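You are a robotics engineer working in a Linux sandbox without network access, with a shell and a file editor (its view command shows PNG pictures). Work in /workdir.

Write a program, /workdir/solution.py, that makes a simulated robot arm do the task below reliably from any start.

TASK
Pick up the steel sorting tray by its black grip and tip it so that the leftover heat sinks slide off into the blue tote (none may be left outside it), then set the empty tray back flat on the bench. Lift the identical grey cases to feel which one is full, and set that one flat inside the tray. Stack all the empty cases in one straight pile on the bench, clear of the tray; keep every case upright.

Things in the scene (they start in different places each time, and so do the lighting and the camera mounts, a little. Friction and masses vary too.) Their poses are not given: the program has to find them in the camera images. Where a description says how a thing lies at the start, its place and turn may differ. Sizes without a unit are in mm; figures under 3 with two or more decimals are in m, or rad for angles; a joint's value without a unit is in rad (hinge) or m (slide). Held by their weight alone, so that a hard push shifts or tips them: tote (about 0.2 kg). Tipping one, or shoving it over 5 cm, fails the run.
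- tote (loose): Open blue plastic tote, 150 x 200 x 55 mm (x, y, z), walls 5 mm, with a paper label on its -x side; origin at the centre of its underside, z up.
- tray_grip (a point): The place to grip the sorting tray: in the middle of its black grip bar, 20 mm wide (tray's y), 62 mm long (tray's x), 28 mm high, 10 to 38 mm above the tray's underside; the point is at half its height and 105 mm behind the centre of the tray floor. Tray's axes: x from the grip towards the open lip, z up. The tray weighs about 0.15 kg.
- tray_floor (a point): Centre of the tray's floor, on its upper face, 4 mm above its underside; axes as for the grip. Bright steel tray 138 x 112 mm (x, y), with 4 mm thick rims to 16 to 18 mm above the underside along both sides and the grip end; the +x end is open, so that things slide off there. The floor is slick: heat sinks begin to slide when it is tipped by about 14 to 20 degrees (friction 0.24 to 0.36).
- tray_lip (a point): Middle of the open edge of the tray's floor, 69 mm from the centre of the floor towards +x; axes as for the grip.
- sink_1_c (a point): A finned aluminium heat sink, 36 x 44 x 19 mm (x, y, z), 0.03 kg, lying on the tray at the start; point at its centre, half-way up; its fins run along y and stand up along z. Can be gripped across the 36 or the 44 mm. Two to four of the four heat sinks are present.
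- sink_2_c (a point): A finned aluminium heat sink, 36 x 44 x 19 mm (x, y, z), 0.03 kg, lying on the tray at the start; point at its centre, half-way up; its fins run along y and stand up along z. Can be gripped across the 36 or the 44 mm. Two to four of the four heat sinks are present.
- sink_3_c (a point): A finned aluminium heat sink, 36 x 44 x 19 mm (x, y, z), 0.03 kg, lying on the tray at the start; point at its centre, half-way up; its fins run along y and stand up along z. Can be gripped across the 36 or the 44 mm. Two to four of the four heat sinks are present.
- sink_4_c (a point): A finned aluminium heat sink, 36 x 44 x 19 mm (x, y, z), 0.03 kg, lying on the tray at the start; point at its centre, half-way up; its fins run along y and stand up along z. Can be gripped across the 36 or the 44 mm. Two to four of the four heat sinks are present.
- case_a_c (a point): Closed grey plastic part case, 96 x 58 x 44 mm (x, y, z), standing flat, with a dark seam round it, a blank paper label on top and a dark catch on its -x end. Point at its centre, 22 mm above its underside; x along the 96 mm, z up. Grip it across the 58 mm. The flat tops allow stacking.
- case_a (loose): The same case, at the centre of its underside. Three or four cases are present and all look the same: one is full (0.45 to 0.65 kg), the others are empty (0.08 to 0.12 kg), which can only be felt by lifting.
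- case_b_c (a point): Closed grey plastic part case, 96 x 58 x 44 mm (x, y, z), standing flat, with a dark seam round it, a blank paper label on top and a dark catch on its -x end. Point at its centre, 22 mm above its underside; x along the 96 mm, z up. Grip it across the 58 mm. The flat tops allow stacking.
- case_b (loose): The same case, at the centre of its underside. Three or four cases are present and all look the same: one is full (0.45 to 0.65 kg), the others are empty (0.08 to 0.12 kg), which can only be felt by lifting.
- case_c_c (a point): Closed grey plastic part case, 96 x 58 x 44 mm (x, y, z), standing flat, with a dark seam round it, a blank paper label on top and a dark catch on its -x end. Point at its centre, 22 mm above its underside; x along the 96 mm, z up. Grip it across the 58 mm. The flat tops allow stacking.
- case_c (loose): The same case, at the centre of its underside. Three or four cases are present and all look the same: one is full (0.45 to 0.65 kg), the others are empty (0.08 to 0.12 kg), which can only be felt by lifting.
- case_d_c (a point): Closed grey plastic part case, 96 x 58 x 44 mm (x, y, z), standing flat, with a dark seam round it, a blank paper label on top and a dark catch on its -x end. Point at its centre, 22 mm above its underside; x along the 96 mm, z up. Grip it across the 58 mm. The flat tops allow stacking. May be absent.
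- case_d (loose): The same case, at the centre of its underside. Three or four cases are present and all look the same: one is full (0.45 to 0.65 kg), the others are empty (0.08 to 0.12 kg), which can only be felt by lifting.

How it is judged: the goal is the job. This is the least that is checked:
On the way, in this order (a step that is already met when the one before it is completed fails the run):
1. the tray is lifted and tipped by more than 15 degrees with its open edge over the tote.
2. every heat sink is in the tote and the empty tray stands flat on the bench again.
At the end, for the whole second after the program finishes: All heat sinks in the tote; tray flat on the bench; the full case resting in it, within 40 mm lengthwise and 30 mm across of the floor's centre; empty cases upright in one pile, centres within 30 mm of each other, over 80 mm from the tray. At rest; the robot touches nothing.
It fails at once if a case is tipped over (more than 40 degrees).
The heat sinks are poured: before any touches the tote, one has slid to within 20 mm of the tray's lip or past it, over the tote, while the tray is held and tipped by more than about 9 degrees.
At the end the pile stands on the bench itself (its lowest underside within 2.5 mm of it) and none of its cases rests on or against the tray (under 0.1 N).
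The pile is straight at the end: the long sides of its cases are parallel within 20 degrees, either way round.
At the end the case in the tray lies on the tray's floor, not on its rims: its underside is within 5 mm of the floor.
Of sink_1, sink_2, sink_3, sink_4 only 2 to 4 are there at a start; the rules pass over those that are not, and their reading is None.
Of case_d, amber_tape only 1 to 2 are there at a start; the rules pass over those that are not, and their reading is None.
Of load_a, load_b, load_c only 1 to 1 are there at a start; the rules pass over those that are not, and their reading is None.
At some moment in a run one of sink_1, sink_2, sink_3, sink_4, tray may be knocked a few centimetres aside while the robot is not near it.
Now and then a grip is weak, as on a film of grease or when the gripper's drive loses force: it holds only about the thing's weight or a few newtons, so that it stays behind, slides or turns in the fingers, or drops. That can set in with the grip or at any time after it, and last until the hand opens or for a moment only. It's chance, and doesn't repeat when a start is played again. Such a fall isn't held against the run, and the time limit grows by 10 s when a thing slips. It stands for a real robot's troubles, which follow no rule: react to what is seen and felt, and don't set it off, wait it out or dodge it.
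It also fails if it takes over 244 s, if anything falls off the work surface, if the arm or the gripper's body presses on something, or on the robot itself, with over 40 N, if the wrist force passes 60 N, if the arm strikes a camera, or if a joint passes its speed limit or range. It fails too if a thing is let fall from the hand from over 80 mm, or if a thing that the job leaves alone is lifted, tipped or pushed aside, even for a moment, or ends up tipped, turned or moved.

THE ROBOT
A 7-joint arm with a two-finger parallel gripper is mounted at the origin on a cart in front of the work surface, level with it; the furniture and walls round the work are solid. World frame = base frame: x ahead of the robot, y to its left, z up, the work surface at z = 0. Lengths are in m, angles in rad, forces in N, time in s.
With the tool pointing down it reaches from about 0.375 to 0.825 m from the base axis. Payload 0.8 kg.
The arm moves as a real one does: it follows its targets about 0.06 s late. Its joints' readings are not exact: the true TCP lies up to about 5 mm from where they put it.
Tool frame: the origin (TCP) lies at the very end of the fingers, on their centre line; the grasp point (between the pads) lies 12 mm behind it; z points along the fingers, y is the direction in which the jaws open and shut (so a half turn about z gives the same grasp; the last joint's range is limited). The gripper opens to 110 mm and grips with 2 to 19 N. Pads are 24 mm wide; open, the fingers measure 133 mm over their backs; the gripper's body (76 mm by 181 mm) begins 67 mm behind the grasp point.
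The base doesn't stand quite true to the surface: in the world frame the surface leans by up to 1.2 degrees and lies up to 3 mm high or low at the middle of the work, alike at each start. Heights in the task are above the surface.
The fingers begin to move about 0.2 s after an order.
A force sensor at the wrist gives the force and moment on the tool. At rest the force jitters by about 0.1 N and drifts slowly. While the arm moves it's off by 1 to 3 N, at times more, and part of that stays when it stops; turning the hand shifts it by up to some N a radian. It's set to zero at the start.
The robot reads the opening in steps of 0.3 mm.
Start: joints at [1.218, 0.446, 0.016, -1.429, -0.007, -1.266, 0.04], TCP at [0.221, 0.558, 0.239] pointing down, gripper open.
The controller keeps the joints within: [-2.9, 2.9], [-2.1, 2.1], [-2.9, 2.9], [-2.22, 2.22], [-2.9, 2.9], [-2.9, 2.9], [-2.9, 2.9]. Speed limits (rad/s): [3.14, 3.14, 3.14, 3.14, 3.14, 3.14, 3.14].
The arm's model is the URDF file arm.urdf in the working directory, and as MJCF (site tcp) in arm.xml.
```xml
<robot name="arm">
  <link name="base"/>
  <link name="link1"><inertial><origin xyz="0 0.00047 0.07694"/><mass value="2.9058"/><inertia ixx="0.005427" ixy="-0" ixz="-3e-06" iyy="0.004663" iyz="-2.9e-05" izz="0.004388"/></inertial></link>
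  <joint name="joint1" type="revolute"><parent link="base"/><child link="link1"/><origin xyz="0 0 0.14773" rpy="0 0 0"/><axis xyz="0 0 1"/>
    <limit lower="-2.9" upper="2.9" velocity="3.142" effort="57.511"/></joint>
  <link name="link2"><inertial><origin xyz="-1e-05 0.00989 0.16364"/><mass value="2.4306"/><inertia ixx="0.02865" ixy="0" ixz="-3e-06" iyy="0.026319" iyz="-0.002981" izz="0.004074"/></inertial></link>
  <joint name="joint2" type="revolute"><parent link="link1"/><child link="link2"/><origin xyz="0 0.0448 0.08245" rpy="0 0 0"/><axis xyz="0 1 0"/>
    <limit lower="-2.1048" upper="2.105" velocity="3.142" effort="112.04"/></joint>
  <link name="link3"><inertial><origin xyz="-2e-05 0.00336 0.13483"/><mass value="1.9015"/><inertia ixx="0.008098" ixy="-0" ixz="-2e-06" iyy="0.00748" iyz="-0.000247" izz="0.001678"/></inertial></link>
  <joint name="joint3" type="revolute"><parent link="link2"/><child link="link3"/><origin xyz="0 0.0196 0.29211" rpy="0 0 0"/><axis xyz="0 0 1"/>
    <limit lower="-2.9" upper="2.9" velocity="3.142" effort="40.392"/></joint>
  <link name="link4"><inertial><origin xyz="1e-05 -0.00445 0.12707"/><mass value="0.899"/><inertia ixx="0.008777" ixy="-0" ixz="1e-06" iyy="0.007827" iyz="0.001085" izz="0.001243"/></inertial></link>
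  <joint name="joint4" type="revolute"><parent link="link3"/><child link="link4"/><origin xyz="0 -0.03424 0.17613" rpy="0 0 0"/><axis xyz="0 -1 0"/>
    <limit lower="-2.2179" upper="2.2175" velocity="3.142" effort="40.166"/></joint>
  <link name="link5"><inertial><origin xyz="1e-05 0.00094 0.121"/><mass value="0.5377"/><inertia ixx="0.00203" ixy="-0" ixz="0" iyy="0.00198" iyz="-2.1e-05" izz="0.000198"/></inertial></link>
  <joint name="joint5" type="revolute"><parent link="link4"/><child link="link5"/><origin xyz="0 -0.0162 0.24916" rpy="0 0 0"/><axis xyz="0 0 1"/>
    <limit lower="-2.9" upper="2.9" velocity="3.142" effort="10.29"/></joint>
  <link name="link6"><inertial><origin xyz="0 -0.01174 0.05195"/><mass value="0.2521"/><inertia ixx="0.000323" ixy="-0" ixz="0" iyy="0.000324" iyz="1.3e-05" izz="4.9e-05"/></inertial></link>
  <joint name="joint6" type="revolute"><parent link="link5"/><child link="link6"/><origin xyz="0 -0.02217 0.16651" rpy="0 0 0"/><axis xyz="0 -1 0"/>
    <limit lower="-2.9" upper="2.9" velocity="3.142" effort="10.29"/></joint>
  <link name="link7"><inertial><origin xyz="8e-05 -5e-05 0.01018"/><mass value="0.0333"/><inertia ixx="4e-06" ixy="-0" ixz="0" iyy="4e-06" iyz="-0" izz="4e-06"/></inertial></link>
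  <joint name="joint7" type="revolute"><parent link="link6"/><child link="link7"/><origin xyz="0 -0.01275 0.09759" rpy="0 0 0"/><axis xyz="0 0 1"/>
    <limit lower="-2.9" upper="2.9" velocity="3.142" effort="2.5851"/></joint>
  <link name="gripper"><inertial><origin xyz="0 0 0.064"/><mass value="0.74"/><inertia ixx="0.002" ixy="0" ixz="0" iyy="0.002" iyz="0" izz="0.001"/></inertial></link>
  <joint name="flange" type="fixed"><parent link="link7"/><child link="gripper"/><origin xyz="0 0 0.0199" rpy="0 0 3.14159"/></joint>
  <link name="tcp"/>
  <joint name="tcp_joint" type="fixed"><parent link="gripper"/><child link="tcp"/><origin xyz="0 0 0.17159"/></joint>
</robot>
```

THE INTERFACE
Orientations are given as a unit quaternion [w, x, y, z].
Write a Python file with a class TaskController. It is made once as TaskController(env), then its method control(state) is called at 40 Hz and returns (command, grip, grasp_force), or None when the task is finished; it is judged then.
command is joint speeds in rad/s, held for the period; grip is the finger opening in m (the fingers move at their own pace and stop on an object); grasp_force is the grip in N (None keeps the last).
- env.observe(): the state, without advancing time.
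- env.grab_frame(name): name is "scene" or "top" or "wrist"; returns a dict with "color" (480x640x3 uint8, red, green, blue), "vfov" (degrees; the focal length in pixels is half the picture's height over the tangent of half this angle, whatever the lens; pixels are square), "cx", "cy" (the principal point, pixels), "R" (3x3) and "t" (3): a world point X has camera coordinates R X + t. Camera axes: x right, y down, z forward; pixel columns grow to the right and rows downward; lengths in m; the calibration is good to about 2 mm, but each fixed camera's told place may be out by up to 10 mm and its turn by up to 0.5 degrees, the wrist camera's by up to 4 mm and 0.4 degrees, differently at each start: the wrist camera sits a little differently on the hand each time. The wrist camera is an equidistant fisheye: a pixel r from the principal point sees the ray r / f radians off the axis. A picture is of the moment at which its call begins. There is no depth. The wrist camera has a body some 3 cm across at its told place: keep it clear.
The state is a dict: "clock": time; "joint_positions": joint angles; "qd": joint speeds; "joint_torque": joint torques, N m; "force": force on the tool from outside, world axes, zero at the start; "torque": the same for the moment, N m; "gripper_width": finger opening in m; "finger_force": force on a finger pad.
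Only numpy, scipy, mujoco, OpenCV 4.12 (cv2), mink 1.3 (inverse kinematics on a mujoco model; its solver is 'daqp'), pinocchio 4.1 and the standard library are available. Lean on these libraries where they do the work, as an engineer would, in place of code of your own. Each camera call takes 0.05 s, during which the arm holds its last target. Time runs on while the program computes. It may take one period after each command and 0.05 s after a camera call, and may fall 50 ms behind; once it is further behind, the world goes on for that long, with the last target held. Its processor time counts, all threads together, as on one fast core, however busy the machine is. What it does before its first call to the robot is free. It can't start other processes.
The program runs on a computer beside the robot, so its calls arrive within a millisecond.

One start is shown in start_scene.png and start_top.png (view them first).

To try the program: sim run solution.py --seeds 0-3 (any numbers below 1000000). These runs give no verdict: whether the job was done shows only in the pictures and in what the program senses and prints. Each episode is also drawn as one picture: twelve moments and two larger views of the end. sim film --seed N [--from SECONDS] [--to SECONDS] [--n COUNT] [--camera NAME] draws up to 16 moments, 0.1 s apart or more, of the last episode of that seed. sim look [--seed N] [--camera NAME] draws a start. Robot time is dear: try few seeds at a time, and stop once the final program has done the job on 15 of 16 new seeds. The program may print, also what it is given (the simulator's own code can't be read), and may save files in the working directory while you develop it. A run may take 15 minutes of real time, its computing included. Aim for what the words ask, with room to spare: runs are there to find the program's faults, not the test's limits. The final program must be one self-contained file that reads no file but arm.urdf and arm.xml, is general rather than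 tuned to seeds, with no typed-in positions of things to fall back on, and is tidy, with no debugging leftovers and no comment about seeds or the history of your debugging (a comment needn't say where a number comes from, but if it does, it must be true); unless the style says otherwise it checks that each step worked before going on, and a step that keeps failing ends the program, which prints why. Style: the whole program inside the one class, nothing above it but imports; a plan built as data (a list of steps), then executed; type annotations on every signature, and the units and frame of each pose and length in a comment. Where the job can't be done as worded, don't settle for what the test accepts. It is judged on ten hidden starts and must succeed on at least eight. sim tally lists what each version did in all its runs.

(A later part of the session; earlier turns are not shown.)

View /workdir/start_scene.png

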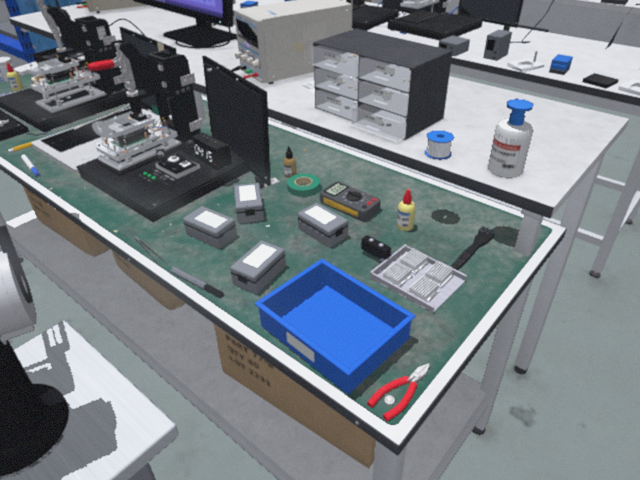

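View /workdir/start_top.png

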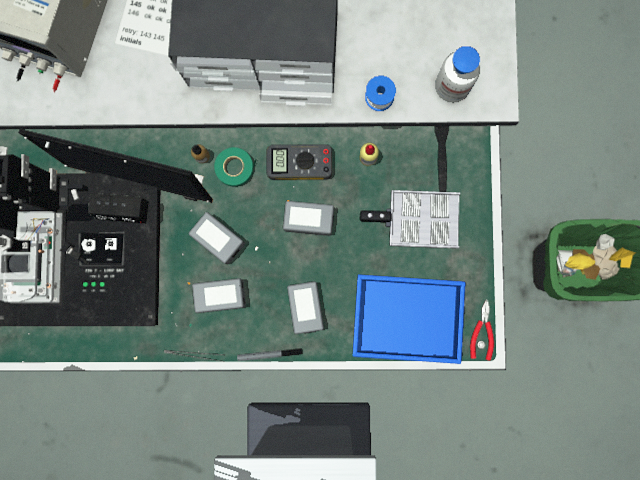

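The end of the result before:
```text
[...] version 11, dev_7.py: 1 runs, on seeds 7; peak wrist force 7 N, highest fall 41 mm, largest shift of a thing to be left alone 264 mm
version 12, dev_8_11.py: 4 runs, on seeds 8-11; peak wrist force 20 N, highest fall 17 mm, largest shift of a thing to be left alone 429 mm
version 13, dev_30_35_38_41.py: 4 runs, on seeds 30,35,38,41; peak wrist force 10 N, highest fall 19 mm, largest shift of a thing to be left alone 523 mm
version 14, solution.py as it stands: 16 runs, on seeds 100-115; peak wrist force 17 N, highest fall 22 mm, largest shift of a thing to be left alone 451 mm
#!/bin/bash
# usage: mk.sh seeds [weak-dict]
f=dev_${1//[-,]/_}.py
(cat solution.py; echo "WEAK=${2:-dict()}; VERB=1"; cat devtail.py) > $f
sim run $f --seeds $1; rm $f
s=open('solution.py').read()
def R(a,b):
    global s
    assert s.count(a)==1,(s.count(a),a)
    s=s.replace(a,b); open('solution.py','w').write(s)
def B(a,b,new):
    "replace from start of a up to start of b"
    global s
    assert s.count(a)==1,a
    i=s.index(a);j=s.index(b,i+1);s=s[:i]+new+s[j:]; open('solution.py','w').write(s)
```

```bash
cd /workdir && ls d pics | head -120; cat devtail.py; cat ends.py; for k in 4 5 6 7; do echo == $k; grep -v "^$" d/log_$k.txt | cut -c1-170 | grep -iE "case|full" | head -40; done
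```

```bash
cd /workdir && sed -n 260,500p solution.py; sed -n 565,720p solution.py; sed -n 956,1014p solution.py; sed -n 1094,1136p solution.py
```

```text
d:
log_503179.txt
log_550930.txt
log_554151.txt
log_562527.txt
log_565542.txt
log_581139.txt
log_590641.txt
log_651943.txt
log_653619.txt
log_705718.txt
log_711043.txt
log_723739.txt
log_779695.txt
log_795468.txt
log_855828.txt
log_936637.txt
probe_554151.pkl
run_565542.pkl
run_705718.pkl
run_779695.pkl
run_795468.pkl
start_554151.pkl
start_581139.pkl

pics:
film_10_4.png
film_11_5.png
film_12_6.png
film_13_7.png
film_17_10.png
film_17_11.png
film_17_8.png
film_17_9.png
film_21_30.png
film_21_35.png
film_21_38.png
film_21_41.png
film_25_100.png
film_25_101.png
film_25_102.png
film_25_103.png
film_29_104.png
film_29_105.png
film_29_106.png
film_29_107.png
film_33_108.png
film_33_109.png
film_33_110.png
film_33_111.png
film_37_112.png
film_37_113.png
film_37_114.png
film_37_115.png
film_3_0.png
film_4_0.png
film_5_1.png
film_6_1.png
film_7_2.png
film_9_2.png
film_9_3.png
look_1.png
look_10.png
look_11.png
look_12.png
look_13.png
look_14.png
look_15.png
look_16.png
look_17.png
look_18.png
look_19.png
look_2.png
look_20.png
look_21.png
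look_22.png
look_23.png
look_24.png
look_25.png
look_26.png
look_27.png
look_28.png
look_29.png
look_3.png
look_30.png
look_31.png
look_32.png
look_33.png
look_34.png
look_35.png
look_36.png
look_37.png
look_38.png
look_39.png
look_4.png
look_40.png
look_41.png
look_42.png
look_43.png
look_5.png
look_6.png
look_7.png
look_8.png
look_9.png
part_0_0.png
part_1_2.png
part_2_100.png
part_3_111.png

import pickle, time, traceback
np.set_printoptions(precision=4,suppress=True,linewidth=200)
Base=TaskController
class TaskController(Base):
    def __init__(s,env):
        super().__init__(env); s.L=dict(views=[],st=[],fits=[]); s.key=None; s.txt=[]; s.weak=None; s.npick={}
    def P(s,*a): s.txt.append(f"{s.state['clock']:6.1f} "+' '.join(str(x) for x in a))
    def _report(s,m): super()._report(m); s.P('##',m)
    def control(s,st):
        try: r=super().control(st)
        except Exception: traceback.print_exc(); print(traceback.format_exc()); r=None
        s.L['st'].append((st,s.joints.copy()))
        if r is None or len(s.L['st'])%40==0: open(f'd/log_{s.key}.txt','w').write('\n'.join(s.txt)+'\n')
        if r is None:
            s.L['clut']=np.float16(s.clutter_distance); s.L['bare']=s.bare_bench
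            used={i for f in s.L['fits'] for i in f[2]}|set(range(8))|s.L.get('keep',set())
            for i,(t,n,v) in enumerate(s.L['views']): v['colour']=cv2.imencode('.png',v['colour'])[1] if (i in used or n!='wrist') else cv2.imencode('.jpg',v['colour'])[1]
            pickle.dump(s.L,open(f'd/run_{s.key}.pkl','wb'))
        elif s.weak and s.weak[0]<=st['clock']<s.weak[1]:
            if s.opening>0: s.weak=None
            else: r=(r[0],s.weak[3],s.weak[2])
        return r
    def _view(s,n):
        v=super()._view(n)
        if s.key is None: s.key=int(abs(v.t[0])*1e7); print('key',s.key)
        v.i=len(s.L['views']); s.L['views'].append((s.state['clock'],n,{k:(x.copy() if k=='t' else x) for k,x in vars(v).items() if k not in('shade','tint')})); return v
    def _fit(s,k,g,vs,d,p=None):
        t=time.process_time(); r=super()._fit(k,g,vs,d,p)
        s.L['fits'].append((k,g,[v.i for v in vs],d,p,r))
        s.P('fit',len(s.L['fits'])-1,k,[v.i for v in vs],s._coords(r[0]),'sup %.2f'%r[1],'d',s._coords(np.linalg.inv(g)@r[0]),'%.2fs'%(time.process_time()-t)); return r
    def _fin_share(s,v):
        r=super()._fin_share(v); s.P('fins',round(r,2)); return r
    def _measure_hold(s,*a):
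        r=super()._measure_hold(*a); s.P('hold',r,s._coords(s.in_hand),'load %.2f'%s.load,'w',s.state['gripper_width'],s.state['finger_force']); return r
    def _spot_strays(s,v):
        r=super()._spot_strays(v); s.L.setdefault('keep',set()).add(v.i); s.P('strays',v.i,[s._coords(x.pose)[:4] for x in r]); return r
    def _map_clutter(s,*a):
        super()._map_clutter(*a); s.P('shift',s.camera_shift)
    def _pick(s,t):
        g=s._grasp(t) if VERB else None
        s.P('pick',t.kind,*([s._coords(np.linalg.inv(t.pose)@g.hand),g.opening,'cost %.1f'%g.cost] if g else []))
        yield from super()._pick(t)
    def _jaws(s,o):
        yield from super()._jaws(o)
        if o==0:
            n=s.npick['n']=s.npick.get('n',0)+1
            if n in WEAK: a,b,f,w=WEAK[n]; s.weak=(s.state['clock']+a,s.state['clock']+b,f,w); s.P('INJECT',s.weak)
    def _release(s):
        s.P('release',s.held.kind,s._coords(s._hand()@s.in_hand),s.state['force'])
        yield from super()._release()
    def _carry(s,p):
        n=s.npick['c']=s.npick.get('c',0)+1
        if f'c{n}' in WEAK: a,b,f,w=WEAK[f'c{n}']; s.weak=(s.state['clock']+a,s.state['clock']+b,f,w); s.P('INJECT',s.weak)
        yield from super()._carry(p)
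import cv2,numpy as np,glob,os,sys
n=int(sys.argv[1]);fs=sorted(glob.glob('pics/film_*'),key=os.path.getmtime)[-n:];ims=[]
for f in sorted(fs):
    im=cv2.imread(f)[770:1060,670:1130].copy();cv2.putText(im,f.split('_')[-1][:-4],(5,280),0,.8,(0,255,255),2);ims.append(im)
ims+=[ims[0]*0]*(-n%2)
cv2.imwrite('m.png',cv2.resize(np.vstack([np.hstack(ims[i:i+2]) for i in range(0,n,2)]),None,fx=1.6,fy=1.6,interpolation=cv2.INTER_CUBIC))
== 4
== 5
== 6
== 7
grep: d/log_4.txt: No such file or directory
grep: d/log_5.txt: No such file or directory
grep: d/log_6.txt: No such file or directory
grep: d/log_7.txt: No such file or directory
```

```text
        self._require(not self.EMPTY_BELOW < self.load < self.FULL_ABOVE,
                      f"{self.load:.1f} N is neither an empty nor a full case")
        case.full = self.load >= self.FULL_ABOVE
        self._report(f"the case weighs {self.load:.1f} N: {'full' if case.full else 'empty'}")
        if not case.full:
            yield from self._set_down(place)

    def _load_tray(self) -> Generator:
        """Sets the full case on the middle of the tray's floor."""
        for case in reversed(self.cases):  # These are weighed again only if none has felt full.
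            yield from self._weigh(case)
        case = self._full_case()
        if self.held is not case:
            yield from self._locate(case)
            if self._apart(case.pose, self.tray.pose) < 0.06 and self._tray_loaded():
                return
            yield from self._pick(case)
        turn = np.linalg.inv(self._tray_floor()) @ self._best_way_round(self._tray_floor())
        for _ in range(3):
            yield from self._carry(self._raised(self._tray_floor() @ turn, 0.05))
            if self._track_tray() < 0.008:
                break
        yield from self._set_down(self._tray_floor() @ turn)
        yield from self._locate(case)
        self._require(self._tray_loaded(), "the full case is not flat in the middle of a flat tray")

    def _start_pile(self) -> Generator:
        """Chooses the pile's lowest case, and moves it if none stands in a good place."""
        empties = [case for case in self.cases if not case.full]
        base = min(empties, key=lambda case: self._pile_site_cost(case, case.pose))
        yield from self._locate(base)
        if self._pile_site_cost(base, base.pose) > 1.0 or not self._on_bench(base):
            site = min(self._places_near(base.pose, 0.14, (0.0, 0.8, -0.8, 1.57)),
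                       key=lambda pose: self._pile_site_cost(base, pose))
            yield from self._pick(base)
            yield from self._deliver(site)
            yield from self._locate(base)
        self._require(self._on_bench(base), "the lowest case is not flat on the bench")
        self.pile = [base]

    def _stack(self, level: int) -> Generator:
        """Sets the nearest loose empty case on the pile, as layer `level` counted from 0."""
        below = self.pile[level - 1]
        case = min((case for case in self.cases if not case.full and case not in self.pile),
                   key=lambda case: (self._on_bench(case), self._apart(case.pose, below.pose)))
        yield from self._locate(case)
        if not self._stacked(case, below):
            yield from self._pick(case)
            self._require(self.load < self.FULL_ABOVE, "a second case feels full")
            yield from self._deliver(self._raised(self._levelled(below.pose), self.CASE_HEIGHT))
            yield from self._locate(case)
            self._require(self._stacked(case, below), "the case is not squarely on the pile")
        self.pile.append(case)

    def _inspect(self) -> Generator:
        """Withdraws the arm and checks the whole scene, since things may have been knocked."""
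        yield from self._gather_strays()
        top = self._view("top")
        for case in (self._full_case(), self.pile[-1]):
            pose, support = self._fit("case", case.pose, [top], self.DOUBT_SHIFTED / 4)
            if support < 0.45 or self._apart(pose, case.pose) > 0.012:
                self.mislaid = case
                yield from self._overview()
                yield from self._load_tray()
        self._require(all(map(self._stacked, self.pile[1:], self.pile)), "the pile has shifted")
        self._require(self._gap_to_tray(self.pile[0].pose) > self.PILE_GAP,
                      "the pile is too near the tray")

    def _recover(self) -> Generator:
        """Puts down whatever is still in the hand and finds again what may have moved."""
        yield from self._wait(0.3)
        thing = self.held
        if self._grip_lost():
            yield from self._release()
            self.mislaid = thing if thing in self.cases else None
        elif thing is self.tray:
            yield from self._rescue_tray()
        elif thing is not None:
            yield from self._put_aside()
            if thing in self.cases:
                return
        yield from self._overview() if self.cases else self._park()

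    # ------------------------------------------------------------------ the tray and the sinks

    def _over_tote(self, along: float, height: float, tip: float) -> np.ndarray:
        """Tray pose in world with its lip at (along, 0, height) in the tote frame (m)."""
        heading = self._coords(self.tote.pose)[3]
        if self.tote.pose[:3, 0] @ self.tray.pose[:3, 0] < 0:
            heading += np.pi
        return (self._pose(*self.tote.pose[:3, 3], heading)
                @ self._pose(along, 0.0, height, pitch=tip) @ self._pose(x=-self.TRAY_LIP))

    def _pour(self) -> Generator:
        """Tips the held tray over the tote, drawing it back so that the sinks spread out."""
        clear = self.TOTE_HEIGHT + 0.024  # m, lip height at which the tray passes over the rim
        yield from self._carry(self._over_tote(0.0, clear, -0.05))
        # Lip along and above the tote's origin (m), tip (rad), speed (m/s), pause (s).
        stages = ((0.000, 0.052, 0.21, 0.10, 0.0), (-0.020, 0.048, 0.56, 0.04, 0.5),
                  (-0.035, 0.070, 0.62, 0.06, 0.4), (-0.035, clear, 0.0, 0.15, 0.0))
        for along, height, tip, speed, pause in stages:
            self._check_hold()
            yield from self._move(self._hand_for(self._over_tote(along, height, tip)), speed)
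            yield from self._wait(pause)
            self.poured |= pause > 0

    def _tray_site(self) -> Generator:
        """Returns a free pose on the bench (world, m) for the held tray, near where it began."""
        yield from self._wait(0.2)
        self.strays = self._spot_strays(self._view("top"))
        home = self.tray_home
        return self._cheapest(
            self._places_near(home, 0.06, (0.0, 0.25, -0.25)),
            lambda pose: 40 * self._apart(pose, home) + 3 * abs(pose[:3, 0] @ home[:3, 1]),
            lambda pose: (self._crowding(self.tray, pose, 0.018)
                          + self._hand_crowding(self._hand_for(pose), 0.034)))

    def _rescue_tray(self) -> Generator:
        """Brings a tray that swings in the fingers back to the bench, supported on the way."""
        lip = (self._hand() @ self.in_hand @ self._pose(x=self.TRAY_LIP))[:3, 3]  # world, m
        self.in_hand, self.marks = self.as_gripped, self.marks[:, :0]
        hand = self._hand()
        if self._distance_to(self.tote, np.array([*lip[:2], self.TOTE_HEIGHT / 2])) < 0:
            # The tote's rim levers the lip up; the tray then slides off it, leading side raised.
            rest = self._over_tote(-0.035, self.TOTE_HEIGHT + 0.007, -0.07)
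            side = np.sign(rest[:3, 1] @ (self.tray_home - rest)[:3, 3])
            yield from self._move(self._hand_for(rest @ self._pose(roll=0.08 * side)), self.NEAR,
                                  until=self._pressing)
            hand = self._hand()
        site = self._hand_for((yield from self._tray_site()))
        if self._apart(hand @ self.in_hand, self.tray.pose) < 0.01:  # It has not gone anywhere yet.
            site = self._hand_for(self.tray.pose)
        above = self._coords(site)
        above[2], above[4:] = hand[2, 3], self._coords(hand)[4:]
        yield from self._move(self._pose(*above), 0.08)
        yield from self._move(self._raised(site, 0.008), self.NEAR, until=self._pressing)
        yield from self._move(site, self.TOUCH, until=self._pressing)
        yield from self._release()

    def _tray_floor(self) -> np.ndarray:
        """World pose (m) of the middle of the tray's free floor when the tray lies flat."""
        return self._on_surface(self.tray.pose) @ self._pose(x=0.002, z=self.TRAY_FLOOR)

    def _examine_tray(self) -> Generator:
        """Measures the tray's pose; returns whether the fins of any heat sink show on it."""
        views = yield from self._locate(self.tray)
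        return max(self._fin_share(view) for view in views) > 0.25

    def _fin_share(self, view: SimpleNamespace) -> float:
        """Largest share of fine stripes in any sink-sized patch of the tray's floor."""
        # Inside of the rims at about the height of the fins, tray frame, m.
        grid = self._grid((-0.058, -0.044), (0.064, 0.044), 0.018, 0.0005)
        patch = self._sample(view, view.colour[..., 0], self._apply(self.tray.pose, grid))
        patch = np.log(cv2.GaussianBlur(patch, (0, 0), 1.0) + 10.0).astype(np.float32)
        disc = cv2.getStructuringElement(cv2.MORPH_ELLIPSE, (13, 13))
        ripple = (cv2.morphologyEx(patch, cv2.MORPH_CLOSE, disc)
                  - cv2.morphologyEx(patch, cv2.MORPH_OPEN, disc))
        return float(ndimage.uniform_filter((ripple > 0.09) * 1.0, 56, mode="constant").max())

    def _track_tray(self) -> float:
        """Updates the pose of the tray, which is below the hand; returns how far it moved, m."""
        views, before = [self._view("wrist"), self._view("scene")], self.tray.pose
        if self.held is not None:  # Its edges must not be taken for the tray's.
            load = self.Thing(self.held.kind, self._hand() @ self.in_hand)
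            for view in views:
                view.shade[self._silhouettes(view, [load], 0.002)] = -100.0
        searches = [(before, self.DOUBT_KNOCKED * scale) for scale in (0.1, 0.5, 1.0)]
        pose, support = self._best_fit("tray", searches, views, 0.7)
        self._require(support > (0.25 if self.held else 0.5), "the tray is not where it was left")
        self.tray.pose = pose
        return self._apart(pose, before)

    def _move_stray(self, place: np.ndarray) -> Generator:
        """Takes the most accessible stray sink to `place` (sink pose in world, m)."""
        sink = min(self.strays, key=lambda stray: self._grasp(stray).cost)
        yield from self._travel(self._viewpoint(sink.pose, 0.0))
        seen = self._spot_strays((yield from self._wrist_view()))
        near = [stray for stray in seen if self._apart(stray.pose, sink.pose) < 0.07]
        self._require(bool(near), "the stray heat sink is not seen from close by")
        far = [stray for stray in self.strays if self._apart(stray.pose, sink.pose) >= 0.07]
        self.strays = near + far
        sink = min(near, key=lambda stray: self._grasp(stray).cost)
        yield from self._pick(sink)
        self.strays.remove(sink)
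        yield from self._carry(self._raised(self._best_way_round(place), 0.055))
        yield from self._touch_down(0.065, 2 * self.TOUCH)
        yield from self._release()

    def _free_place_in_tote(self) -> np.ndarray:
        """Pose in world (m) on the tote's floor, away from its walls, that shows the most blue."""
        top = self._view("top")
        grid = self._apply(self.tote.pose, self._grid((-0.09, -0.065), (0.09, 0.065), 0.005, 0.002))
        free = np.pad(self._sample(top, self._blue_mask(top), grid), 1)
        room = ndimage.distance_transform_edt(free)[1:-1, 1:-1]
        inner = np.s_[15:-15, 22:-22]
        return self._pose(*grid[inner].reshape(-1, 3)[room[inner].argmax()],
                          self._coords(self.tote.pose)[3])

    # ------------------------------------------------------------------ judging poses

    def _full_case(self) -> Thing:
        full = [case for case in self.cases if case.full]
        self._require(bool(full), "none of the cases feels full")
        return full[0]

    def _on_surface(self, pose: np.ndarray) -> np.ndarray:
        """A world pose (m) laid flat on the bench."""
        x, y, _, yaw = self._coords(np.linalg.inv(self.bench) @ pose)[:4]
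        return self.bench @ self._pose(x, y, 0.0, yaw)

    def _on_bench(self, thing: Thing) -> bool:
        """Whether a thing lies flat on the bench."""
        relative = np.linalg.inv(self.bench) @ thing.pose
        return self._tilt(relative) < self.LEVEL and relative[2, 3] < 0.012

    def _tray_on_bench(self) -> bool:
        """Whether the tray stands on the bench alone, flat or rocked back on to its grip."""
        heel = np.linalg.inv(self.bench) @ self.tray.pose @ self._pose(x=-self.TRAY_LIP)
        _, _, z, _, pitch, roll = self._coords(heel)
        return abs(z) < 0.006 and abs(roll) < 0.06 and -self.TRAY_ROCK - 0.04 < pitch < 0.04

    def _tray_loaded(self) -> bool:
        """Whether the tray, below the hand, lies flat with the full case on its floor's middle."""
        self.tray.pose = self._on_surface(self.tray.pose)
        self._track_tray()
        views = [self._view("wrist")]
        self.tray.pose, _ = self._refine("tray", self.tray.pose, views, self.DOUBT_ROCKED)
        relative = np.linalg.inv(self._tray_floor()) @ self._full_case().pose  # floor's frame, m
        return (self._on_bench(self.tray) and self._tilt(relative) < self.LEVEL
                and bool(np.all(np.abs(relative[:3, 3]) < [0.018, 0.018, 0.008])))

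    def _stacked(self, case: Thing, below: Thing) -> bool:
        """Whether a case stands squarely on another."""
        rise = case.pose[2, 3] - below.pose[2, 3]  # world z, m
        return (self._apart(case.pose, below.pose) < 0.010 and abs(rise - self.CASE_HEIGHT) < 0.012
                and abs(case.pose[:3, 0] @ below.pose[:3, 1]) < 0.12
                and self._tilt(np.linalg.inv(self.bench) @ case.pose) < self.LEVEL)

    def _gap_to_tray(self, pose: np.ndarray) -> float:
        """Gap (m) between the tray and a case at `pose` (world)."""
        points = self._apply(pose, self._surface(self.BOXES["case"]))

        best = self._cheapest(grasps, lambda grasp: grasp.cost, trouble)
        best.cost += trouble(best)
        return best

    def _pick(self, thing: Thing) -> Generator:
        """Grips a thing, lifts it a little, weighs it and checks that it came along."""
        grasp = self._grasp(thing)
        self._require(grasp.cost < 900.0, f"the hand cannot get at the {thing.kind}")
        self.opening = grasp.opening
        self.blocked.append(grasp.hand)  # Until the hand has got there.
        yield from self._travel(self._raised(grasp.hand, self.APPROACH))
        hand = grasp.hand
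        if (yield from self._move(hand, self.NEAR, until=self._pressing)):
            hand = self._raised(self._hand(), 0.002)
            yield from self._move(hand, self.NEAR)
            self._require(hand[2, 3] < grasp.hand[2, 3] + 0.009, "a finger landed on something")
        self.blocked.pop()
        unloaded = yield from self._feel()
        yield from self._jaws(0.0)
        self.held, self.held_width, self.load = thing, self.state["gripper_width"], 0.0
        self.in_hand = self.as_gripped = np.linalg.inv(hand) @ thing.pose
        if abs(self.held_width - grasp.width) > (0.027 if thing.kind == "sink" else 0.006):
            yield from self._release()
            raise self.StepFailed(f"the fingers did not close on the {thing.kind} as planned")
        yield from self._move(self._raised(hand, 0.018), self.NEAR)
        self.load = unloaded - (yield from self._feel())
        if thing.kind != "sink":
            self._check_hold()

    def _check_hold(self) -> None:
        """Fails the step if the grip is weak or its load has slipped since it was last measured."""
        self._require(self._measure_hold() < 0.011, f"the {self.held.kind} slipped in the fingers")
        self._require(not self._grip_weak(), f"the grip on the {self.held.kind} has lost its force")

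    def _measure_hold(self) -> float:
        """Updates the held thing's pose in the hand; returns how far any corner has sunk, m."""
        hand, kind = self._hand(), self.held.kind
        expected = hand @ self.in_hand  # world, m
        pivot = (np.linalg.inv(self.in_hand) @ [0, 0, self.PAD_DEPTH, 1])[:3]  # thing frame, m
        view = self._view("wrist")
        # Edges of the label or rivets that run from jaw to jaw shift with any slide or swing.
        points, normals, _ = self.edges[kind]
        chosen = (points[:, 2] == points[:, 2].max()) & (abs(normals @ self.in_hand[1, :3]) < 0.7)
        sides = points[chosen] + np.array([-0.002, 0.002])[:, None, None] * normals[chosen]
        slipped = self.DOUBT_SLIPPED
        if abs(self.in_hand[1, 0]) > 0.7:  # Gripped end to end, its x and y change roles.
            slipped = slipped[[1, 0, 2, 3, 5, 4]]
        searches = [(expected, self.DOUBT_HELD)]
        if self._apart(expected, self.held.pose) < 0.01:  # It may have stayed behind.
            searches.append((self.held.pose, self.DOUBT_HELD))
        fits = []
        for guess, doubt in searches + [(expected, slipped * scale) for scale in (0.4, 0.7, 1.0)]:
            pose, support = self._fit(kind, guess, [view], doubt, pivot)
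            marks = self._project(view, self._apply(pose, sides))
            seen = self._marks_seen(view, marks)
            fits.append(((2 * support + seen.mean()) / 3, pose, marks[:, seen]))
            if seen.mean() > 0.75 and support > (0.57 if kind == "tray" else 0.7):
                break
        quality, pose, self.marks = max(fits, key=lambda fit: fit[0])
        self._require(quality > 0.45, f"the {kind} is not seen in the hand")
        self.in_hand = np.linalg.inv(hand) @ pose
        corners = self._surface(self.BOXES[kind], 1.0)
        return float((self._apply(expected, corners) - self._apply(pose, corners))[:, 2].max())

    @staticmethod
    def _marks_seen(view: SimpleNamespace, marks: np.ndarray) -> np.ndarray:
        """Which (bright, dark) pairs of pixels have an edge between them in a view."""
        bright, dark = ndimage.map_coordinates(view.shade.T, np.moveaxis(marks, -1, 0), order=1)
        return bright - dark > 0.15

    def _marks_moved(self) -> bool:
        return self._marks_seen(self._view("wrist"), self.marks).mean() < 0.6

    def _pressing(self) -> bool:
        return self.state["force"][2] > 6.5  # N, world z

    def _grip_weak(self) -> bool:
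        return self.state["finger_force"] < 0.85 * self.GRIP_FORCE

    def _grip_lost(self) -> bool:
        return self.held is not None and self.state["gripper_width"] < 0.5 * self.held_width

    def _hand_for(self, place: np.ndarray) -> np.ndarray:
        """Hand pose that puts the held thing at `place`, both in world, m."""
        return place @ np.linalg.inv(self.in_hand)

    def _best_way_round(self, place: np.ndarray) -> np.ndarray:
        """`place` (world, m) or its half turn, whichever suits the hand better."""
        def cost(pose: np.ndarray) -> float:
            hand = self._hand_for(pose)
            return (self._hand_crowding(hand) + 100 * (not self._reachable(hand))
                    + 0.5 * abs(self._twist(hand) - self._twist(self._hand())))
        return min((place, place @ self._pose(yaw=np.pi)), key=cost)

    def _carry(self, pose: np.ndarray) -> Generator:
        """Brings the held thing to rest at `pose` (world, m)."""
        yield from self._travel(self._hand_for(pose))
        yield from self._wait(0.25)

    def _deliver(self, place: np.ndarray) -> Generator:
        """Carries the held case to `place` (world, m), either way round, and sets it down."""
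        place = self._best_way_round(place)
        yield from self._carry(self._raised(place, 0.02))
        yield from self._set_down(place)

    def _set_down(self, place: np.ndarray) -> Generator:
        """Lowers the held thing on to `place` (world, m) and lets go once that bears it."""
        self._check_hold()
        yield from self._move(self._hand_for(self._raised(place, 0.007)), self.NEAR)
        if not (yield from self._touch_down(0.016)):
            # In a weak grip the fingers slide on without much force once the thing has landed.
            self._require(self._measure_hold() < -0.003,
                          f"nothing bears the {self.held.kind} where it should stand")
        yield from self._wait(0.3)
        yield from self._release()

    def _put_aside(self) -> Generator:
        """Lowers the held case or sink where it has a proper place, or else on free bench."""
        thing, pose = self.held, self._hand() @ self.in_hand
        self.marks = self.marks[:, :0]
        places = [thing.pose]  # where it came from and where it was going; world, m
        if thing.full:
            places.append(self._tray_floor())
        elif self.pile:
            places.append(self._raised(self.pile[-1].pose, self.CASE_HEIGHT))
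        site = next((place for place, turn in product(places, (0.0, np.pi))
                     if self._displacement(pose @ self._pose(yaw=turn), place) < 0.016), None)
        if site is None:
            site = self._cheapest(
                self._places_near(pose, 0.12, (0.0,)), lambda place: 40 * self._apart(place, pose),
                lambda place: (self._crowding(thing, place, 0.010)
                               + self._hand_crowding(self._hand_for(place))))
            if self._apart(site, pose) > 0.005:
                yield from self._carry(self._raised(site, 0.02))
        drop = (self._hand() @ self.in_hand - site)[2, 3]  # m
        if drop > 0.002:
            yield from self._touch_down(drop + 0.006, 2 * self.TOUCH)
        yield from self._release()

    def _touch_down(self, depth: float, speed: float = TOUCH) -> Generator:
        """Lowers the hand by up to `depth` (m); returns whether its load came to rest."""
        hanging = yield from self._feel()
        borne = hanging + max(self.load, 0.0) + 2.5  # N, world z
        return (yield from self._move(self._raised(self._hand(self.joints), -depth), speed,
                                      until=lambda: self.state["force"][2] > borne))

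    def _release(self) -> Generator:
        """Opens the fingers a little and draws them up clear of the thing."""
        thing, self.held = self.held, None
        thing.pose, self.marks = self._hand() @ self.in_hand, self.marks[:, :0]
        yield from self._jaws(min(self.held_width + 0.014, self.MAX_OPENING))
        yield from self._move(self._raised(self._hand(self.joints), self.APPROACH), self.FAST)

    # ------------------------------------------------------------------ clearance

    def _overview(self) -> Generator:
        """Parks the arm and finds the tote, a moved tray, a mislaid case and stray sinks."""
        yield from self._park()
        top = self._view("top")
        self.tote.pose = self._on_surface(self._spot_tote(top))
        searches = [(self.tray.pose, self.DOUBT_KNOCKED * scale) for scale in (0.1, 1.0)]
        pose, support = self._best_fit("tray", searches, [top], 0.8)
        if support < 0.7 or self._displacement(pose, self.tray.pose) > 0.008:
            self.tray.pose = pose if support >= 0.7 else self._spot_tray(top)
            yield from self._locate(self.tray)
        if self.mislaid is not None:
            case = self.mislaid
            others = [other.pose for other in self.cases if other is not case]
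            new = [pose for pose in self._spot_cases(top, 0.7)
                   if self._apart(pose, case.pose) < 0.13
                   and all(self._apart(pose, other) > 0.02 for other in others)]
            case.pose = new[0] if new else self._levelled(case.pose)
            yield from self._locate(case)
            self.mislaid = None
            if self.pile and 0.06 < self._apart(case.pose, self.pile[-1].pose) < 0.15:
                yield from self._locate(self.pile[-1])  # The falling case may have struck it.
        self.strays = self._spot_strays(top)

    def _spot_cases(self, top: SimpleNamespace, least: float = 0.79) -> list[np.ndarray]:
        """Rough world poses (m) of the cases with a likeness above `least`, best first."""
        return self._match("case", top, top.shade, 0.0, self.CASE_HEIGHT, 4, least)

    def _spot_tray(self, top: SimpleNamespace) -> np.ndarray:
        """Rough world pose (m) of the tray."""
        poses = self._match("tray", top, top.shade, 0.0, 0.018, 1, 0.5)
        self._require(bool(poses), "the tray is not seen")
        grip = self._grid((-0.125, -0.006), (-0.08, 0.007), 0.038, 0.003)  # its top, tray frame, m
        return min((poses[0], poses[0] @ self._pose(yaw=np.pi)), key=lambda pose: (
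            self._sample(top, top.colour.max(axis=2), self._apply(pose, grip)).mean()))

    def _spot_tote(self, top: SimpleNamespace) -> np.ndarray:
        """World pose (m) of the tote, from the outline of its rim."""
        pitch = 0.002  # m per cell
        grid = self._grid(self.MAP_LOW, self.MAP_HIGH, self.TOTE_HEIGHT, pitch)
        outlines, _ = cv2.findContours(self._sample(top, self._blue_mask(top), grid),
                                       cv2.RETR_EXTERNAL, cv2.CHAIN_APPROX_SIMPLE)
        outlines = [line for line in outlines if cv2.arcLength(line, True) * pitch > 0.3]
        self._require(bool(outlines), "the tote is not seen")
        centre, sides, angle = cv2.minAreaRect(np.vstack(outlines)[..., ::-1].copy())
        yaw = np.radians(angle if sides[0] > sides[1] else angle - 90)
        return self._pose(*(self.MAP_LOW[:2] + pitch * np.array(centre)), 0.0, yaw)

    def _spot_strays(self, view: SimpleNamespace) -> list[Thing]:
        """Heat sinks on the bench: grey patches that no known thing accounts for."""
        things = [thing for thing in (self.tray, self.tote, *self.cases) if thing is not self.held]
        grey = ~self._bench_mask(view) & (cv2.blur(view.colour[..., 0], (3, 3)) > 65)
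        grey &= ~self._silhouettes(view, things, 0.003)
        if view.fisheye:
            grey &= self._silhouettes(view, self.strays, 0.015)
        else:
            grey &= self.bare_bench & ~self._arm_silhouette(view)
        poses = self._match("sink", view, grey.astype(np.float32), self.bench[2, 3], 0.015, 4, 0.4)
        return [self.Thing("sink", pose) for pose in poses]

    def _viewpoint(self, pose: np.ndarray, aside: float) -> np.ndarray:
        """Hand pose that shows `pose` to the wrist camera, moved `aside`; all in world, m."""
        x, y, z = pose[:3, 3]
        outwards = self._pose(z=max(z, 0.0), yaw=np.arctan2(y, x))
        distances = np.clip(np.hypot(x, y) - [0.055, 0.085, 0.11], self.REACH[0] + 0.01, None)
        stations = [outwards @ self._pose(distance, aside, height)
                    for distance, height in product(distances, (0.13, 0.16))]
        return min(stations, key=lambda hand: round(self._hand_crowding(hand, self.MAX_OPENING)))

    def _locate(self, thing: Thing) -> Generator:
        """Measures the pose of a case or the tray; returns the one or two wrist views used."""
        middle = thing.pose @ self._pose(x=-0.03 if thing is self.tray else 0.0)
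        guess = self._levelled(thing.pose)
        searches = [(guess, self.DOUBT_FLAT)]
        if thing is self.tray:
            heel = self._pose(x=-self.TRAY_LIP)
            guess = (self._on_surface(guess) @ heel @ self._pose(pitch=-self.TRAY_ROCK / 2)
                     @ np.linalg.inv(heel))
            searches = [(guess, self.DOUBT_ROCKED)]
        enough = 0.85 if thing is self.tray else 0.78  # share of the edges
        self.opening = self.MAX_OPENING
        views = []
        for aside in (0.015, -0.045):  # m
            yield from self._travel(self._viewpoint(middle, aside))
            views.append((yield from self._wrist_view()))
            pose, support = self._best_fit(thing.kind, searches, views, enough)
            if support > enough and thing is not self.mislaid:
                thing.pose = pose
                return views
        searches += [(thing.pose, self.DOUBT_FALLEN / 3),
                     (guess, np.maximum(searches[0][1], self.DOUBT_KNOCKED))]
        propped = self._raised(self._on_surface(guess), 0.035)
        searches += [(propped @ self._pose(pitch=pitch), self.DOUBT_FALLEN * scale)
                     for scale, pitch in product((0.6, 1.0), (0.0, -0.45, 0.45))]
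        if support < enough - 0.05 or thing is self.mislaid:
            pose, support = self._best_fit(thing.kind, searches, views, 0.85)
        if support < 0.5 and thing.kind == "case":
            self.mislaid = thing
        self._require(support >= 0.5, f"the {thing.kind} is not where it was expected")
        thing.pose = pose
        return views

    def _align_wrist_camera(self, case: Thing) -> Generator:
```

```bash
cd /workdir && cat > trav.py <<'E'
import glob,re,os,numpy as np
for f in sorted(glob.glob('d/log_*'),key=os.path.getmtime):
    L=open(f).read().splitlines()
    num=lambda s:np.array([float(x) for x in s.split()])
    fi=[i for i,l in enumerate(L) if 'N: full' in l]
    if not fi: print(f,'no full');continue
    i=fi[0]
    p=max(j for j in range(i) if ' pick case' in L[j]) if any(' pick case' in l for l in L[:i]) else i
    a=[l for l in L[:p] if ' fit ' in l and ' case ' in l][-1]
    a=num(re.findall(r'\[([^\]]*)\]',a)[1])
    r=[num(re.findall(r'\[([^\]]*)\]',l)[0]) for l in L[i:] if 'release case' in l]
    print(f,a[:2],[round(1000*np.linalg.norm(x[:2]-a[:2])) for x in r[:2]])
E
python trav.py
for s in $(seq 100 115); do sim film --seed $s --camera top --n 2; done; python -c "
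import cv2,glob;print(cv2.imread(sorted(glob.glob('/workdir/pics/part_*_115.png'))[-1]).shape)"
```

```text
d/log_554151.txt no full
d/log_581139.txt no full
d/log_653619.txt [ 0.492  -0.0174] [129, 202]
d/log_503179.txt [0.4519 0.1772] [364, 54]
d/log_590641.txt [0.4698 0.0199] [328, 141]
d/log_562527.txt [0.478  0.0064] [213, 178]
d/log_936637.txt [0.5754 0.0488] [207, 182]
d/log_855828.txt [0.5796 0.056 ] [208, 129]
d/log_711043.txt [0.5964 0.1354] [358, 200]
d/log_550930.txt [0.5694 0.1858] [303, 143]
d/log_723739.txt [0.4692 0.1724] [396, 148]
d/log_651943.txt [0.5946 0.1651] [365, 189]
d/log_565542.txt [ 0.5205 -0.0625] [186, 259]
d/log_705718.txt [0.5955 0.1849] [450, 126]
d/log_795468.txt [0.588  0.1564] [395, 143]
d/log_779695.txt [0.5962 0.1907] [418, 95]
picture: /workdir/pics/part_4_100.png
picture: /workdir/pics/part_5_101.png
picture: /workdir/pics/part_6_102.png
picture: /workdir/pics/part_7_103.png
picture: /workdir/pics/part_8_104.png
picture: /workdir/pics/part_9_105.png
picture: /workdir/pics/part_10_106.png
picture: /workdir/pics/part_11_107.png
picture: /workdir/pics/part_12_108.png
picture: /workdir/pics/part_13_109.png
picture: /workdir/pics/part_14_110.png
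picture: /workdir/pics/part_15_111.png
picture: /workdir/pics/part_16_112.png
picture: /workdir/pics/part_17_113.png
picture: /workdir/pics/part_18_114.png
picture: /workdir/pics/part_19_115.png
(450, 1200, 3)
```

```bash
cd /workdir && cat >> trav.py <<'E'
    x=r[0]; rot=lambda t:np.array([[np.cos(t),-np.sin(t)],[np.sin(t),np.cos(t)]])
    d=(x[3]-a[3]+np.pi)%(2*np.pi)-np.pi
    T={'503179':398,'590641':331,'562527':295,'936637':251,'855828':264,'723739':429,'705718':523}.get(f[6:12])
    t=1000*np.linalg.norm(x[:2]-a[:2])
    print('     turn %.2f'%d,'travel %.0f'%t,'tally',T, *(['excess %.0f'%(T-t),'per rad %.0f'%((T-t)/abs(d)),'per chord %.0f'%((T-t)/(2*np.sin(abs(d)/2)))] if T else []))
E
python trav.py | grep turn
python - <<'E'
import cv2,glob,numpy as np
out=[]
for s in range(100,116):
    f=[g for g in glob.glob(f'pics/part_*_{s}.png') if int(g.split('_')[1])>=4][0]
    im=cv2.imread(f);a,b=im[:,:600],im[:,600:]
    d=cv2.absdiff(a,b).max(2)>40
    o=(a*0.8).astype(np.uint8);o[d]=(o[d]*0.4+np.array([255,0,255])*0.6)
    o=o[90:360,0:500].copy();cv2.putText(o,str(s),(5,262),0,.7,(0,255,255),2);out.append(o)
cv2.imwrite('m.png',np.vstack([np.hstack(out[i:i+4]) for i in range(0,16,4)]))
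E
```

View /workdir/m.png

```text
     turn 0.95 travel 129 tally None
     turn -1.94 travel 364 tally 398 excess 34 per rad 18 per chord 21
     turn -0.01 travel 328 tally 331 excess 3 per rad 381 per chord 381
     turn 2.58 travel 213 tally 295 excess 82 per rad 32 per chord 43
     turn -1.82 travel 207 tally 251 excess 44 per rad 24 per chord 28
     turn 1.85 travel 208 tally 264 excess 56 per rad 30 per chord 35
     turn -0.41 travel 358 tally None
     turn 0.11 travel 303 tally None
     turn -1.44 travel 396 tally 429 excess 33 per rad 23 per chord 25
     turn -0.59 travel 365 tally None
     turn 2.37 travel 186 tally None
     turn -2.70 travel 450 tally 523 excess 73 per rad 27 per chord 37
     turn 0.30 travel 395 tally None
     turn -0.92 travel 418 tally None
```

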